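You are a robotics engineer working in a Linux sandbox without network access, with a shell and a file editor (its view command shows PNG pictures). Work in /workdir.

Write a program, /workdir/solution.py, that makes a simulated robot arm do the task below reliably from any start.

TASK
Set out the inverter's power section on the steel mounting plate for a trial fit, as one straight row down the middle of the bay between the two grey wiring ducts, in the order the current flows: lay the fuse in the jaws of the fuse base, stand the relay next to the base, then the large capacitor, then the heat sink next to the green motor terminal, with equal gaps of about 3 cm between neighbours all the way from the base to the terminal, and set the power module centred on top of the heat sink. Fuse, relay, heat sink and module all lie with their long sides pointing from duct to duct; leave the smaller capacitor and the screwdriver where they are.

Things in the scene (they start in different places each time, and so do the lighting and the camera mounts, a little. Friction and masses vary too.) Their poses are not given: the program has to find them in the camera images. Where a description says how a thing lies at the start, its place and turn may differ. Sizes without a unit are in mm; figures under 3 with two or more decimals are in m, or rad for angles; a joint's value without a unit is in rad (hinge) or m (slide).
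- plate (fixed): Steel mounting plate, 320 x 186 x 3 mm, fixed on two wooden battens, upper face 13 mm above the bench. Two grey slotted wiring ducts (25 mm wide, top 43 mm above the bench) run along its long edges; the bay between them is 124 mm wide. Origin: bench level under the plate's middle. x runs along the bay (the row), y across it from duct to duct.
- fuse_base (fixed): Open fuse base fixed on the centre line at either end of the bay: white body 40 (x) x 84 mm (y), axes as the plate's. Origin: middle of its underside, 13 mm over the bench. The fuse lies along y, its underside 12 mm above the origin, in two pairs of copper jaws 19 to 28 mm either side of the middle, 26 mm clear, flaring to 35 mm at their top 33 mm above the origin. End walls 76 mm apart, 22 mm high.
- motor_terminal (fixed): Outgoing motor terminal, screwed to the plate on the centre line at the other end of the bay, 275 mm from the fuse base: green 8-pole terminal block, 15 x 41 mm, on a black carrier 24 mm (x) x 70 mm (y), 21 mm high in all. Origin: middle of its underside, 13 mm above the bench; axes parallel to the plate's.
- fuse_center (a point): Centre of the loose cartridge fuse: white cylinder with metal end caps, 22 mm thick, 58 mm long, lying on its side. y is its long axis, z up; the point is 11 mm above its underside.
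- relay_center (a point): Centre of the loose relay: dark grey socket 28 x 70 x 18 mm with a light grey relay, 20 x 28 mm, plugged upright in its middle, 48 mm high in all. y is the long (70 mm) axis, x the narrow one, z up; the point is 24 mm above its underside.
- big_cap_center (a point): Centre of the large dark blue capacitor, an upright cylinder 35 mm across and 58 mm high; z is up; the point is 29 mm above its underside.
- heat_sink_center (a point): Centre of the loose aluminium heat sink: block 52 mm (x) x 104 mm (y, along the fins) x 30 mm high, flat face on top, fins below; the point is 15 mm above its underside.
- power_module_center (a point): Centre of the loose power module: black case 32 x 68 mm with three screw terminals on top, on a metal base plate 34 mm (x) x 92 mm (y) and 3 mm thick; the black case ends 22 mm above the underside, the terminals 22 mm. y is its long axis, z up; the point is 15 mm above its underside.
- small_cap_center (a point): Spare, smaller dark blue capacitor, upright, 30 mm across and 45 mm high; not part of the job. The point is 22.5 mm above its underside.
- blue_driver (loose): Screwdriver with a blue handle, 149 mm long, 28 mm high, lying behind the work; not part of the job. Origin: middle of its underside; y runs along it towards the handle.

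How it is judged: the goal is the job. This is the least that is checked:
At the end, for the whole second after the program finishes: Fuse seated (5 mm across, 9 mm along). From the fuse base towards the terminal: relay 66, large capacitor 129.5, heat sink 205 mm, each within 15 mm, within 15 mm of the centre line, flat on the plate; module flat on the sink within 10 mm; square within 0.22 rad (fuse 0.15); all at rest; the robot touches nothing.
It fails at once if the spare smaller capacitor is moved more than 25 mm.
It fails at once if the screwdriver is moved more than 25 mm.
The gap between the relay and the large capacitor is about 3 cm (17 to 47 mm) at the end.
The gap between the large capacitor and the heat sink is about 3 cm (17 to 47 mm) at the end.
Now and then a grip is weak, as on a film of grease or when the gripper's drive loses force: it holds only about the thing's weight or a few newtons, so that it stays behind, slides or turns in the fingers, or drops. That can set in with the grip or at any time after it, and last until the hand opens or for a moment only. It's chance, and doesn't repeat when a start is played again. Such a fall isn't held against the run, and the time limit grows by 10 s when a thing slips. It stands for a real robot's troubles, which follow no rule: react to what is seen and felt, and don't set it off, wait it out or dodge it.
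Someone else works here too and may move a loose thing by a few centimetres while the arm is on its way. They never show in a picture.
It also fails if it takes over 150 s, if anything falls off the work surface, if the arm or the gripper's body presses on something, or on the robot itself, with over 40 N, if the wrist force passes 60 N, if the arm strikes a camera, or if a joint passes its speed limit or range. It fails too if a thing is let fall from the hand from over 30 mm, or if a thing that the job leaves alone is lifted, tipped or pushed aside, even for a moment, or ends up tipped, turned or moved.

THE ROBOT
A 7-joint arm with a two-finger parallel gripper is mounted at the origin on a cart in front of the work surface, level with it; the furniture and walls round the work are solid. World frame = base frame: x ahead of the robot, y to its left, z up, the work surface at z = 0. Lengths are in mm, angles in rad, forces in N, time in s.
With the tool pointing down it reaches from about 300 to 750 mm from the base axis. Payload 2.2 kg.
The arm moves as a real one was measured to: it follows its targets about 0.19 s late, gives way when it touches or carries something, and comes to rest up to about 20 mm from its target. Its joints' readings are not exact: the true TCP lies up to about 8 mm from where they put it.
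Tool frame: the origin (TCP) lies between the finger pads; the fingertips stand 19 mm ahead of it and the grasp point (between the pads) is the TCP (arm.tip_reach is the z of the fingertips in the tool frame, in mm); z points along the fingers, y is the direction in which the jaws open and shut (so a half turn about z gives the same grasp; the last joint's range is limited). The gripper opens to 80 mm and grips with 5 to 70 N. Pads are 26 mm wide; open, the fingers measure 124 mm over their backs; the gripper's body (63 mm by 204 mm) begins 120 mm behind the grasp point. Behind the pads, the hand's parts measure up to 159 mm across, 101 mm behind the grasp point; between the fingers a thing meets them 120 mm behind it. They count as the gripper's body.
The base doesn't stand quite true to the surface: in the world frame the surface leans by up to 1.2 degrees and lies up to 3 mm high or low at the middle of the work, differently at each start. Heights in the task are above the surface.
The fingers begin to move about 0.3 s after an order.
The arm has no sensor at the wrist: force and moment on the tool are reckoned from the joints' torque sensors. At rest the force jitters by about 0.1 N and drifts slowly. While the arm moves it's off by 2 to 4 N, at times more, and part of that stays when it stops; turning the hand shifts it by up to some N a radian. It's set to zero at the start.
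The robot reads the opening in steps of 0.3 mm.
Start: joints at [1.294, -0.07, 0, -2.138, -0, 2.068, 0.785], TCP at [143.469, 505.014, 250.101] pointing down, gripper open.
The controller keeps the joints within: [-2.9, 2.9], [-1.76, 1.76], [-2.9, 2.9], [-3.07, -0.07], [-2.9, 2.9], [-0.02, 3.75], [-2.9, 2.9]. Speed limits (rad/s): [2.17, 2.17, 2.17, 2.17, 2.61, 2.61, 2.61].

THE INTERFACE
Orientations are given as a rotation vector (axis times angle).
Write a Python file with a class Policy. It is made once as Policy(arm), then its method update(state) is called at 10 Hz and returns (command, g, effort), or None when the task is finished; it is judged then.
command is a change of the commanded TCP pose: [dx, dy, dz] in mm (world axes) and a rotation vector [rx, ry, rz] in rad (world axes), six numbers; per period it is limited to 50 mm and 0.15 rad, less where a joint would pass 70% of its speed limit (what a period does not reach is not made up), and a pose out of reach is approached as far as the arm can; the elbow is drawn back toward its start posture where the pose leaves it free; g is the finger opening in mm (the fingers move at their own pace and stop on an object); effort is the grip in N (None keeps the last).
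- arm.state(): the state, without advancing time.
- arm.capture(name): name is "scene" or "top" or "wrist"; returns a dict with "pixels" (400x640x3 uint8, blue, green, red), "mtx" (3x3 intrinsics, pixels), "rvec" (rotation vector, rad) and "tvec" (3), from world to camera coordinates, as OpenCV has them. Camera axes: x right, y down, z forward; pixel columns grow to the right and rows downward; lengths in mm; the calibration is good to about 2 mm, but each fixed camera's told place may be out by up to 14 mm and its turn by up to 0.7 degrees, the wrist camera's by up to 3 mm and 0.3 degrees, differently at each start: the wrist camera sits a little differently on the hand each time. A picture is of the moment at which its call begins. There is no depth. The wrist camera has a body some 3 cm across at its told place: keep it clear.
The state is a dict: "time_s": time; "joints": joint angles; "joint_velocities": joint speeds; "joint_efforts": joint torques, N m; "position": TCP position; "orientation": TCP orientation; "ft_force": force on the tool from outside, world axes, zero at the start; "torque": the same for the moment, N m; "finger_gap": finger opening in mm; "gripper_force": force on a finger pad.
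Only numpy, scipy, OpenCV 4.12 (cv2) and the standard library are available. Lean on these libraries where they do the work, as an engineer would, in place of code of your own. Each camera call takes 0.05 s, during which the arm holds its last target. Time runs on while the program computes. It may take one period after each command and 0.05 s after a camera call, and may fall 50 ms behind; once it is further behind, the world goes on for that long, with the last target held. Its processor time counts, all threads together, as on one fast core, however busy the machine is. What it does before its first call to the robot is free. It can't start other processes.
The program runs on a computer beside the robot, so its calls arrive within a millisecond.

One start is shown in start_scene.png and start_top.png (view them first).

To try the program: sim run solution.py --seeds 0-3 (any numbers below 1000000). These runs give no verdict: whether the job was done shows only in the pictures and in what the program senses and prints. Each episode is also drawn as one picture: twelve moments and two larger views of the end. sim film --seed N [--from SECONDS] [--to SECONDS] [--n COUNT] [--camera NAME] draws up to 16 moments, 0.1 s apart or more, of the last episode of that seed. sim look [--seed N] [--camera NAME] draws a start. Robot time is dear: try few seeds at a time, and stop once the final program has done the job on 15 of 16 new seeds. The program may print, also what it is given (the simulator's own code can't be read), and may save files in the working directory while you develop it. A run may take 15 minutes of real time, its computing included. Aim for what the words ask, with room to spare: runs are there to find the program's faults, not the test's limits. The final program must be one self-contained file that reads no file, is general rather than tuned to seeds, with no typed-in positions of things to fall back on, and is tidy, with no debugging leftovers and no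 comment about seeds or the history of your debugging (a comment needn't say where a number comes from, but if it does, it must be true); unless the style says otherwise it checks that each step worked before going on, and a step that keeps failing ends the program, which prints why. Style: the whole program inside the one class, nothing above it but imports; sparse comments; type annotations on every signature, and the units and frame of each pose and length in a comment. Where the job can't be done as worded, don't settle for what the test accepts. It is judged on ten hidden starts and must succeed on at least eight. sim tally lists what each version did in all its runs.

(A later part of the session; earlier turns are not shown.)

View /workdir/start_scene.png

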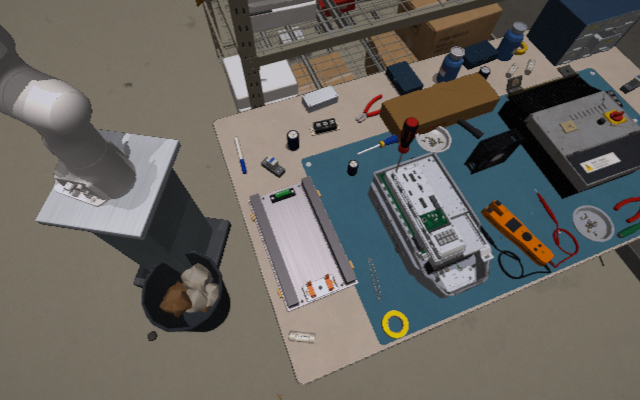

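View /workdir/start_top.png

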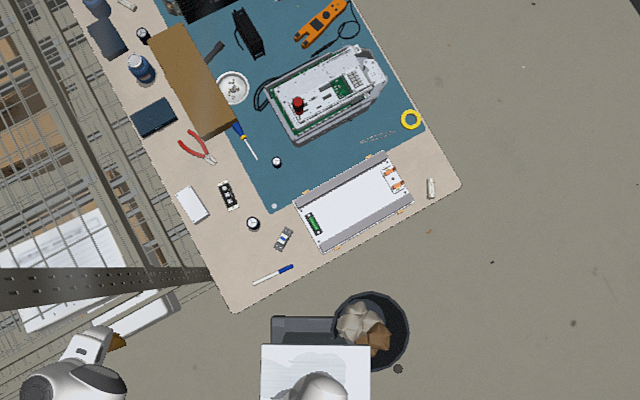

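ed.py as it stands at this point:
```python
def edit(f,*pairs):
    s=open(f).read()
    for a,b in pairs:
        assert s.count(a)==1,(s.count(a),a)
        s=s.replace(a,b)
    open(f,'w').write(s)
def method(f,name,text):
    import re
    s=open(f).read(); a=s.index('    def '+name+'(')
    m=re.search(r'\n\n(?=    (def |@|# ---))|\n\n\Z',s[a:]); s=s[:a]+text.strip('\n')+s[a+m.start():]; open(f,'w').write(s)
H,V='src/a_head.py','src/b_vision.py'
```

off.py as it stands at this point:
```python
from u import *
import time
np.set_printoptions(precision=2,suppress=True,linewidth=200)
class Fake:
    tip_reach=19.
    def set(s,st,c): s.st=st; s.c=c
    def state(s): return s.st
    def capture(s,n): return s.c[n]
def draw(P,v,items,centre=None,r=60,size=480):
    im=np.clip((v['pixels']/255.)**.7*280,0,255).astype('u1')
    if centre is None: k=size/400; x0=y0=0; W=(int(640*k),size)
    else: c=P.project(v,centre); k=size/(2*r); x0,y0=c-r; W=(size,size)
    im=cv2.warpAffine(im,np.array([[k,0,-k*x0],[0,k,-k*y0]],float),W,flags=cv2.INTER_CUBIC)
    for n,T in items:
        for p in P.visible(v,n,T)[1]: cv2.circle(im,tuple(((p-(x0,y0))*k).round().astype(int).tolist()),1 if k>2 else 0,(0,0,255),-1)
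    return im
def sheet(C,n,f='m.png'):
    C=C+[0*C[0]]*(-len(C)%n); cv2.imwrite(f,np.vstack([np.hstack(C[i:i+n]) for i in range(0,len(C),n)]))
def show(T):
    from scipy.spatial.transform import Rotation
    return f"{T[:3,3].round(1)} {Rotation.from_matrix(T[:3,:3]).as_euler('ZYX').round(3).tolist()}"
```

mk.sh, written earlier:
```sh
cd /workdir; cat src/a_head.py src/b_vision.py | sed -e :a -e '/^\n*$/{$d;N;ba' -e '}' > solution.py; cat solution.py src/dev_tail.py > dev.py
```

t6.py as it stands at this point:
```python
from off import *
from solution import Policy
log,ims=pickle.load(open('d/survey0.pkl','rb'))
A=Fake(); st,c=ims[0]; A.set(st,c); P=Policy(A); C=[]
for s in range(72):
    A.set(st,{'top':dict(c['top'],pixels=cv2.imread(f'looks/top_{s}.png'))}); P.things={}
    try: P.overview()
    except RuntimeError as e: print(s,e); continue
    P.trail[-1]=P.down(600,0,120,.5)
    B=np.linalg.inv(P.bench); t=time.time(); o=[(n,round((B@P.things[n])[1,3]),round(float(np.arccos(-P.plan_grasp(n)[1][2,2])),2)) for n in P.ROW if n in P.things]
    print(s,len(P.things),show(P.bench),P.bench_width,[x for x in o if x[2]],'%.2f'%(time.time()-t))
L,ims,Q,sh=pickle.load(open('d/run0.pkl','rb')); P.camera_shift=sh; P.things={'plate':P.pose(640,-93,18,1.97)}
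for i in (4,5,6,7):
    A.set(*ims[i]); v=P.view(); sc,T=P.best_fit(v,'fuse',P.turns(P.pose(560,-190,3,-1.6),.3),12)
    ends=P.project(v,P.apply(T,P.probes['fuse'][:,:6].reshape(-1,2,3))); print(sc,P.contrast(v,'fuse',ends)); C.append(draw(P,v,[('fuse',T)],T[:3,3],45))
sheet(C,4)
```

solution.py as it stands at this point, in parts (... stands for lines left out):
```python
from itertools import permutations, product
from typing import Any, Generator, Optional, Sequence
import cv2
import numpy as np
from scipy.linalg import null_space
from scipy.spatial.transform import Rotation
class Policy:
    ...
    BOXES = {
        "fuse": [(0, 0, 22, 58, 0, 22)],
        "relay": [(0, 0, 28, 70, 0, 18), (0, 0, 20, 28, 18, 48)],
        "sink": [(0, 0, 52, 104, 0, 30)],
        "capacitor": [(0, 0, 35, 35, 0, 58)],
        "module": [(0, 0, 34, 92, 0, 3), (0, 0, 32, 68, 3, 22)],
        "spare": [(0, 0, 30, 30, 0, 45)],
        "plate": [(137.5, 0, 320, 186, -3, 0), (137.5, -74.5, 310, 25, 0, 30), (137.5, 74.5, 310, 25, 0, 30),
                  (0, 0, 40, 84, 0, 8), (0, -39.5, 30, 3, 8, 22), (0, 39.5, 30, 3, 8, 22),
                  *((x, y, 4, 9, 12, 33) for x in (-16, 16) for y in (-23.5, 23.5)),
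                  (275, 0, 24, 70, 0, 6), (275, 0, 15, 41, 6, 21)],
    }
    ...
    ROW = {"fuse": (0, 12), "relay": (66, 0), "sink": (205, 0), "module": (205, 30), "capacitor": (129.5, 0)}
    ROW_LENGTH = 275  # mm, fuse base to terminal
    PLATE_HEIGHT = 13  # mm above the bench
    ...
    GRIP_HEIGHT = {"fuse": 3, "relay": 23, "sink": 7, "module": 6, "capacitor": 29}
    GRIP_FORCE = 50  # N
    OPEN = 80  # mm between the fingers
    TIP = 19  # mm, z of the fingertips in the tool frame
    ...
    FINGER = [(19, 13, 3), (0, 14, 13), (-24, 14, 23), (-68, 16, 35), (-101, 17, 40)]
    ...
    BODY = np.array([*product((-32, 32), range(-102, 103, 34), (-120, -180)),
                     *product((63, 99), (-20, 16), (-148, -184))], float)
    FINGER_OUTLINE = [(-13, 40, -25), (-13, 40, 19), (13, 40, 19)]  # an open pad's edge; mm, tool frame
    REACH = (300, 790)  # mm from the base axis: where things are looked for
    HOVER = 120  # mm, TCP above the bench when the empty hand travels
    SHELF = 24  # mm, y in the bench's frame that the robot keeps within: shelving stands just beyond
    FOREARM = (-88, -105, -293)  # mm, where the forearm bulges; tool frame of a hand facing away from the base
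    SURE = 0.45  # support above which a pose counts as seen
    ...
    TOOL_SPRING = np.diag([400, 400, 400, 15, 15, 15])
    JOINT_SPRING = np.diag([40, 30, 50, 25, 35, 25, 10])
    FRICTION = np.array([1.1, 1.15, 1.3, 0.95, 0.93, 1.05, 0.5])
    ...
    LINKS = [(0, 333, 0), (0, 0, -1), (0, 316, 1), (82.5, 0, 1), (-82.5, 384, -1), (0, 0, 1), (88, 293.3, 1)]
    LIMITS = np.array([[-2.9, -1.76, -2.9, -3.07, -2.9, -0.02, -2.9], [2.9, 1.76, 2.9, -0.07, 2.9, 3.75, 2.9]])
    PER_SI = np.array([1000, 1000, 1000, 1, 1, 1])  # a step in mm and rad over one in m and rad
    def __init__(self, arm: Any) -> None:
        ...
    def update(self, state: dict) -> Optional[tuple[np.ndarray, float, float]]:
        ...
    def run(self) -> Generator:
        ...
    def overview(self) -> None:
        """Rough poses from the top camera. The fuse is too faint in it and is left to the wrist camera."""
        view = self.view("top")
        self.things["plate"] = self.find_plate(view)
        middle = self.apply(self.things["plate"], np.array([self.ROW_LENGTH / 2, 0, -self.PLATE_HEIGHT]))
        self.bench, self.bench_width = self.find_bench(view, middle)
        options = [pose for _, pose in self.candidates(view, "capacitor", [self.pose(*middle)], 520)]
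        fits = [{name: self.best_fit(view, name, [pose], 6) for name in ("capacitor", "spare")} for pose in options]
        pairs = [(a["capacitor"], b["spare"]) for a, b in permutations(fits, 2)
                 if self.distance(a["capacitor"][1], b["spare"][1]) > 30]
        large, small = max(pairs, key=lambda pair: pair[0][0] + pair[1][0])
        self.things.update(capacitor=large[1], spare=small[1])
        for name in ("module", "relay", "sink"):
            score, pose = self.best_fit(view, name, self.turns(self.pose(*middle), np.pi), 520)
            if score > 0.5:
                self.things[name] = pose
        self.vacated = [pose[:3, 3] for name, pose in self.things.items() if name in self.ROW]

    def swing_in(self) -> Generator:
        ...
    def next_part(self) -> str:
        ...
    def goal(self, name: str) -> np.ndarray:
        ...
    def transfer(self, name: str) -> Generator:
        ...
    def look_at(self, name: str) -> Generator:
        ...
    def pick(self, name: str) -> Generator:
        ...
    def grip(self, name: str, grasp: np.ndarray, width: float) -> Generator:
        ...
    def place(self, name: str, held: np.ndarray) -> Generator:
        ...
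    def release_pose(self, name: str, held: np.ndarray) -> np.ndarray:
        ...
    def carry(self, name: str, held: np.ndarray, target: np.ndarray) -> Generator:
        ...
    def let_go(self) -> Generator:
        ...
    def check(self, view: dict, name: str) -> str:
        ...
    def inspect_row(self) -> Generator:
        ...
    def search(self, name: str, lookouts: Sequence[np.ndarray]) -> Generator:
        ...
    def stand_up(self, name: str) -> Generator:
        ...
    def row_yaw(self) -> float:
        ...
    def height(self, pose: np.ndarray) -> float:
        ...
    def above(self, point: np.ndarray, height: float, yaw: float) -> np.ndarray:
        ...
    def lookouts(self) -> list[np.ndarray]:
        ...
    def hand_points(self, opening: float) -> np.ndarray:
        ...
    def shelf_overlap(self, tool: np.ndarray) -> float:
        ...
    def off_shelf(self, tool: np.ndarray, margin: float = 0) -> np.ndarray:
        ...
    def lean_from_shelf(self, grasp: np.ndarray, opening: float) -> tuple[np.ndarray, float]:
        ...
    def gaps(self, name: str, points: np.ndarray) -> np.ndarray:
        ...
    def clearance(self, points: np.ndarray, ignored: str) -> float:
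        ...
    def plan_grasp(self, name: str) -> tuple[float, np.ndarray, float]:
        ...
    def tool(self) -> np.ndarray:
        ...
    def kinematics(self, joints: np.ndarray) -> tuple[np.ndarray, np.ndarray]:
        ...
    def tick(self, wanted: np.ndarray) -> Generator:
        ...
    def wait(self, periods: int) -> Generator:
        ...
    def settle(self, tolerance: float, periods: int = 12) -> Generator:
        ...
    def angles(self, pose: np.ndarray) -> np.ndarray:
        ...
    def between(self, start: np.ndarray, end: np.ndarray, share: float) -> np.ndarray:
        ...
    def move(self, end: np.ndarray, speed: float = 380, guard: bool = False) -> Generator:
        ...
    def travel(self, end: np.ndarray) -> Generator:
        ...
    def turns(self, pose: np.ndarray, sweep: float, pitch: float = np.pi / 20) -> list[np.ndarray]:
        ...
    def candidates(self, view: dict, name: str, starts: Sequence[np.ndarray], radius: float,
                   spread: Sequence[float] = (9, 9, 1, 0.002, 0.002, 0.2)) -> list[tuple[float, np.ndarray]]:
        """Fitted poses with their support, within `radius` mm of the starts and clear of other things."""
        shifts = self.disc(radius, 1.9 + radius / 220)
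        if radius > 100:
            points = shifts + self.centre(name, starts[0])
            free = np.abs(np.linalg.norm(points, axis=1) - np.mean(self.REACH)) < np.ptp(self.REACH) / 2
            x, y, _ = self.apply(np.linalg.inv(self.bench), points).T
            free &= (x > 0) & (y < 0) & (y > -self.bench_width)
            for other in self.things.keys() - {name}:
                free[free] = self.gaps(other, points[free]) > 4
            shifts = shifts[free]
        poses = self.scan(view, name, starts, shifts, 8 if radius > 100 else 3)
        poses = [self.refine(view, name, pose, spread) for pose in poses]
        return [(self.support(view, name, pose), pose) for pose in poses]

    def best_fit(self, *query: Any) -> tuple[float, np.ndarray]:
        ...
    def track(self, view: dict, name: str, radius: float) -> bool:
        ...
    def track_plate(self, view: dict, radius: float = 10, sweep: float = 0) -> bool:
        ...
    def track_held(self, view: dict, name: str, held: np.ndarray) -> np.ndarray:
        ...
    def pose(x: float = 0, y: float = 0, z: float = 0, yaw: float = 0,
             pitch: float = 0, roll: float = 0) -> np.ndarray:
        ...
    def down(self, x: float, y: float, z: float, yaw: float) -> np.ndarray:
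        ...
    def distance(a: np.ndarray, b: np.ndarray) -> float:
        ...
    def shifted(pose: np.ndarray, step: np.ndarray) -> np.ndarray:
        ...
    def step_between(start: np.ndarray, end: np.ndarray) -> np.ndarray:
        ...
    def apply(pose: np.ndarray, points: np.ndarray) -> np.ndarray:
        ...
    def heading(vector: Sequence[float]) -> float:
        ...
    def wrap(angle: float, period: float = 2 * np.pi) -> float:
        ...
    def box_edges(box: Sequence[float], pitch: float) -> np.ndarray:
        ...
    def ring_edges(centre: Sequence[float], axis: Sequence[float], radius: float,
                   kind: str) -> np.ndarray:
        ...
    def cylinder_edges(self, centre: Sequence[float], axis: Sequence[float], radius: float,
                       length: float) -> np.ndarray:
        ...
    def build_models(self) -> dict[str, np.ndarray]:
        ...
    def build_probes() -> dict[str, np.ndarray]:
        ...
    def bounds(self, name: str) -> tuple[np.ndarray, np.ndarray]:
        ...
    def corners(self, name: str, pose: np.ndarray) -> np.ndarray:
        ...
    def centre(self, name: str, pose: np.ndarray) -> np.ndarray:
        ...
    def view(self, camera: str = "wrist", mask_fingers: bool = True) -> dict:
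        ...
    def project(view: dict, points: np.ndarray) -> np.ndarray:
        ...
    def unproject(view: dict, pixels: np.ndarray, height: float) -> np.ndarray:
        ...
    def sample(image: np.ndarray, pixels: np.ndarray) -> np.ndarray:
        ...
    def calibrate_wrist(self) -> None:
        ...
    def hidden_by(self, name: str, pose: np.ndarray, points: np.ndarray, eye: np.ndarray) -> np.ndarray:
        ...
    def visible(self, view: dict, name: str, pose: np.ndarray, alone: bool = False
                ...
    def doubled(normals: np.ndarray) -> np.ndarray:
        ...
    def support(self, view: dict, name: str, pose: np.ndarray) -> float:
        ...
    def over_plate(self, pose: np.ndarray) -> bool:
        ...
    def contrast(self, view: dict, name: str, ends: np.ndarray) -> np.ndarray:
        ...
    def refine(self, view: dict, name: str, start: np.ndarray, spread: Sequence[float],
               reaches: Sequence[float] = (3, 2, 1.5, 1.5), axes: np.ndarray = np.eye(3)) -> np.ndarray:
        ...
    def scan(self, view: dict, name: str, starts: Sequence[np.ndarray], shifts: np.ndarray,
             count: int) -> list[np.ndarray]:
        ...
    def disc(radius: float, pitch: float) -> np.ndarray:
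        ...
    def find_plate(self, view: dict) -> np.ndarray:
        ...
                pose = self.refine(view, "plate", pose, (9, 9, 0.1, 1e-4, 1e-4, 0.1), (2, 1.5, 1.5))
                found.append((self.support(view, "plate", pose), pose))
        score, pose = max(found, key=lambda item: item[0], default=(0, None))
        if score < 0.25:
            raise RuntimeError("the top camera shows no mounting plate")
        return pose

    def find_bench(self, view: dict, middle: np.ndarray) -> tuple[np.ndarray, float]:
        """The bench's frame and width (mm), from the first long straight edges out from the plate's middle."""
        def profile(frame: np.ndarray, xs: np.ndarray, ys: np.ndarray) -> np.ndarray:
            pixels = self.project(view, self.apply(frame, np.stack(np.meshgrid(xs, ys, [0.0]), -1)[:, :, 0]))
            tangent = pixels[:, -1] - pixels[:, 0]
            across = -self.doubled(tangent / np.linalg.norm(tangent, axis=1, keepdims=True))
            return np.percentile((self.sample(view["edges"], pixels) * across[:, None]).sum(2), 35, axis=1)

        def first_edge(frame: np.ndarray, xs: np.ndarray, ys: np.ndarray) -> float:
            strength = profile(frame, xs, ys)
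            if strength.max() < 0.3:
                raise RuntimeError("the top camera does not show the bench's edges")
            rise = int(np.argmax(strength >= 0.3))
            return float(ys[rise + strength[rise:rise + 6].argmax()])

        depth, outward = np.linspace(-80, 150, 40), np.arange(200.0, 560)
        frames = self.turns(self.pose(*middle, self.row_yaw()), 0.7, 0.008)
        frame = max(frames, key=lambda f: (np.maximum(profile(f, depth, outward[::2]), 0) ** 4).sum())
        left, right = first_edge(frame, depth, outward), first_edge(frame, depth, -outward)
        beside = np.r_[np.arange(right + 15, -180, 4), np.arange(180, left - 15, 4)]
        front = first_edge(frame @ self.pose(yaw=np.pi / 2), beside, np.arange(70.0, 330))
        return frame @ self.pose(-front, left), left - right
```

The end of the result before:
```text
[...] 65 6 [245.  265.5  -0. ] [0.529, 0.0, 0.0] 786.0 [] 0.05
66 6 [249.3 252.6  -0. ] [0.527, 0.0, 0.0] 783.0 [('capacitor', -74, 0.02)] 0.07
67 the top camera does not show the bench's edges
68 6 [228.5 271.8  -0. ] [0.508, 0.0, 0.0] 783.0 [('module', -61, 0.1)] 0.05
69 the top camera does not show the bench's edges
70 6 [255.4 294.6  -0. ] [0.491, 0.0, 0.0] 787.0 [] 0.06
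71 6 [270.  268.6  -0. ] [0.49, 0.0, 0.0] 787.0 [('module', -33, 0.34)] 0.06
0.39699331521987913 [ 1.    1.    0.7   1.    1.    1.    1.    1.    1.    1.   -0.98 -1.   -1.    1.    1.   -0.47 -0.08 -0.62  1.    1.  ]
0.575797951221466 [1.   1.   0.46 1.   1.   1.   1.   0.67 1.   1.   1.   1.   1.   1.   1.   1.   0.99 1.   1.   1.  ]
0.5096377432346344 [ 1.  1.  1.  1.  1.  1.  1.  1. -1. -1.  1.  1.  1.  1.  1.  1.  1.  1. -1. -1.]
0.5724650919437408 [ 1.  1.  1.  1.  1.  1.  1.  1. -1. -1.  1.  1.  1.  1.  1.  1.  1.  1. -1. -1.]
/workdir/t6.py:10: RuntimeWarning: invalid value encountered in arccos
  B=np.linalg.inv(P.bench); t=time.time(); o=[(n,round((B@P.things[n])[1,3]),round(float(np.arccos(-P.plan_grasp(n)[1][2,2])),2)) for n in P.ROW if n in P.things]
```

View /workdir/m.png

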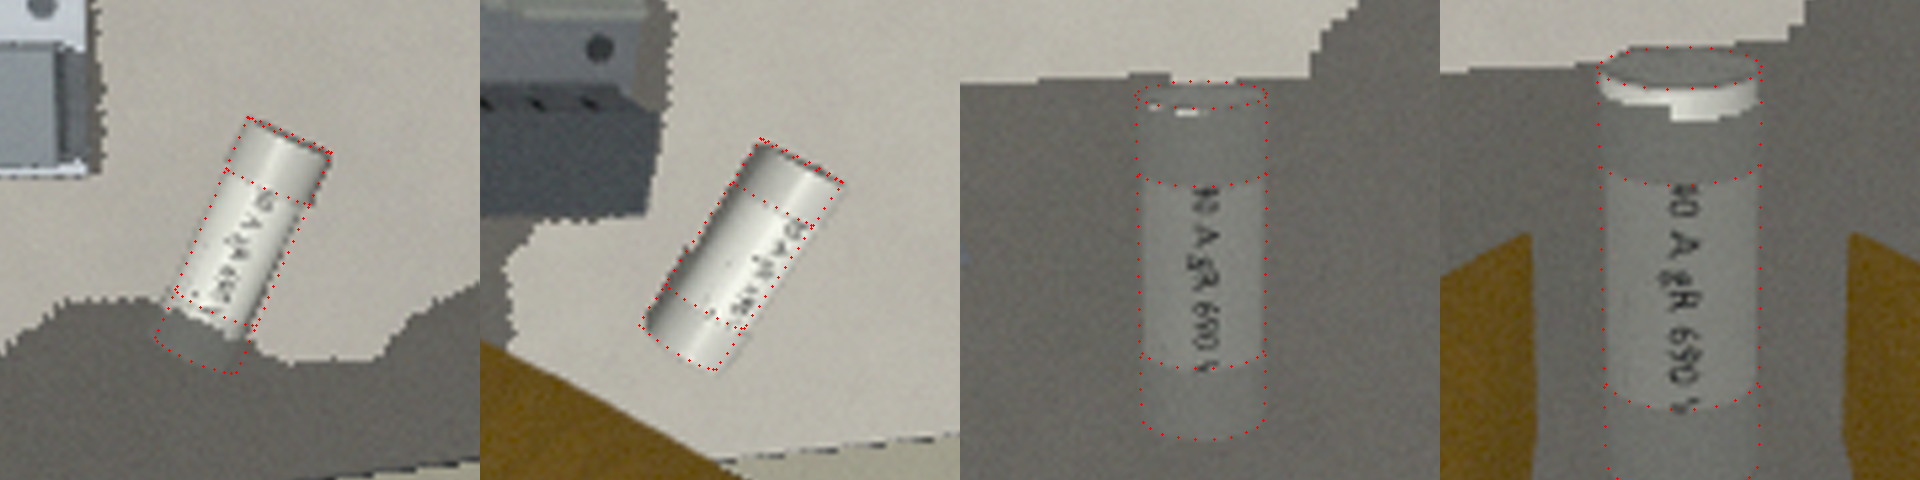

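```bash
cd /workdir; python3 - <<'E'
from ed import *
method(V,'find_bench','''
    def find_bench(self, view: dict, middle: np.ndarray) -> tuple[np.ndarray, float]:
        """The bench's frame and width (mm), from where its warm hue ends on each side of the plate's middle."""
        def profile(frame: np.ndarray, xs: np.ndarray, ys: np.ndarray) -> np.ndarray:
            points = self.apply(frame, np.stack(np.meshgrid(xs, ys, [0.0]), -1)[:, :, 0])
            return self.sample(view["colour"], self.project(view, points))

        def edge(frame: np.ndarray, xs: np.ndarray, ys: np.ndarray) -> float:
            colour = profile(frame, xs, ys)
            hue = colour[..., 1] + 0.5 * colour[..., 2]
            drop = np.median(hue[:-10] - hue[10:], axis=1) * (np.median(colour[:-10, :, 2] - colour[10:, :, 2], axis=1) > 0)
            first = int(np.argmax(drop >= min(0.03, drop.max())))
            return float(np.average(ys[5:-5][first:first + 12], weights=np.maximum(drop[first:first + 12], 1e-6)))

        depth, outward = np.linspace(-80, 150, 60), np.arange(200.0, 600)
        frames = self.turns(self.pose(*middle, self.row_yaw()), 0.7, 0.008)
        frame = max(frames, key=lambda f: np.square(np.diff(profile(f, depth, outward[::2])[..., 0].mean(1))).sum())
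        left, right = edge(frame, depth, outward), edge(frame, depth, -outward)
        beside = np.r_[np.arange(right + 15, -180, 4), np.arange(180, left - 15, 4)]
        front = edge(frame @ self.pose(yaw=np.pi / 2), beside, np.arange(60.0, 330))
        return frame @ self.pose(-front, left), left - right
''')
edit(H,('free &= (x > 0) & (y < 0) & (y > -self.bench_width)','free &= np.minimum.reduce([x, -y, y + self.bench_width]) > 16'))
E
sh mk.sh
cat > t6.py <<'E'
from off import *
from solution import Policy
from multiprocessing import Pool
log,ims=pickle.load(open('d/survey0.pkl','rb'))
cv2.setNumThreads(0)
A=Fake(); st,c=ims[0]; A.set(st,c); P=Policy(A)
def f(s):
    A.set(st,{'top':dict(c['top'],pixels=cv2.imread(f'looks/top_{s}.png'))}); P.things={}
    P.overview(); v=P.view('top'); m=P.apply(P.things['plate'],np.array([137,0,-13])); P.things.pop('fuse',0)
    cs=sorted(P.candidates(v,'fuse',P.turns(P.pose(*m),np.pi),520),key=lambda i:-i[0])
    im=draw(P,v,[('fuse',cs[0][1])],size=400); cv2.polylines(im,[P.project(v,P.apply(P.bench,np.array([(500,0,0),(0,0,0),(0,-P.bench_width,0),(300,-P.bench_width,0)]))).round().astype('i4')],False,(0,255,0))
    return '%d w%.0f %.2f/%.2f'%(s,P.bench_width,cs[0][0],max([0]+[a for a,b in cs if P.distance(b,cs[0][1])>25])),im[130:320,165:475]
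R=Pool(4).map(f,range(72)); print(' | '.join(r[0] for r in R)); sheet([r[1] for r in R],7)
E
OMP_NUM_THREADS=1 python3 t6.py
```

View /workdir/m.png

```text
0 w806 0.29/0.28 | 1 w806 0.33/0.28 | 2 w794 0.29/0.28 | 3 w799 0.26/0.18 | 4 w805 0.28/0.27 | 5 w795 0.29/0.26 | 6 w794 0.28/0.27 | 7 w811 0.28/0.28 | 8 w791 0.39/0.32 | 9 w794 0.28/0.27 | 10 w792 0.31/0.27 | 11 w805 0.38/0.34 | 12 w791 0.26/0.24 | 13 w808 0.32/0.25 | 14 w807 0.29/0.27 | 15 w808 0.25/0.25 | 16 w793 0.26/0.24 | 17 w806 0.32/0.27 | 18 w792 0.28/0.25 | 19 w791 0.30/0.28 | 20 w797 0.48/0.32 | 21 w792 0.26/0.23 | 22 w793 0.25/0.22 | 23 w792 0.36/0.35 | 24 w806 0.30/0.30 | 25 w794 0.38/0.33 | 26 w796 0.29/0.24 | 27 w790 0.28/0.27 | 28 w806 0.26/0.26 | 29 w799 0.27/0.27 | 30 w793 0.38/0.24 | 31 w793 0.31/0.23 | 32 w799 0.28/0.27 | 33 w950 0.33/0.32 | 34 w808 0.28/0.25 | 35 w798 0.31/0.23 | 36 w801 0.31/0.29 | 37 w797 0.30/0.25 | 38 w807 0.31/0.27 | 39 w798 0.30/0.27 | 40 w807 0.29/0.26 | 41 w800 0.27/0.21 | 42 w800 0.27/0.26 | 43 w668 0.26/0.22 | 44 w799 0.40/0.30 | 45 w799 0.33/0.32 | 46 w806 0.24/0.24 | 47 w811 0.29/0.24 | 48 w789 0.33/0.23 | 49 w801 0.27/0.23 | 50 w795 0.28/0.27 | 51 w802 0.31/0.26 | 52 w797 0.35/0.34 | 53 w800 0.28/0.24 | 54 w790 0.28/0.26 | 55 w803 0.28/0.26 | 56 w793 0.43/0.39 | 57 w800 0.35/0.28 | 58 w796 0.32/0.27 | 59 w794 0.32/0.24 | 60 w806 0.29/0.28 | 61 w804 0.29/0.27 | 62 w801 0.32/0.26 | 63 w794 0.28/0.25 | 64 w799 0.34/0.26 | 65 w798 0.40/0.28 | 66 w792 0.32/0.25 | 67 w790 0.32/0.30 | 68 w793 0.45/0.29 | 69 w796 0.28/0.26 | 70 w799 0.34/0.33 | 71 w798 0.30/0.30
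```

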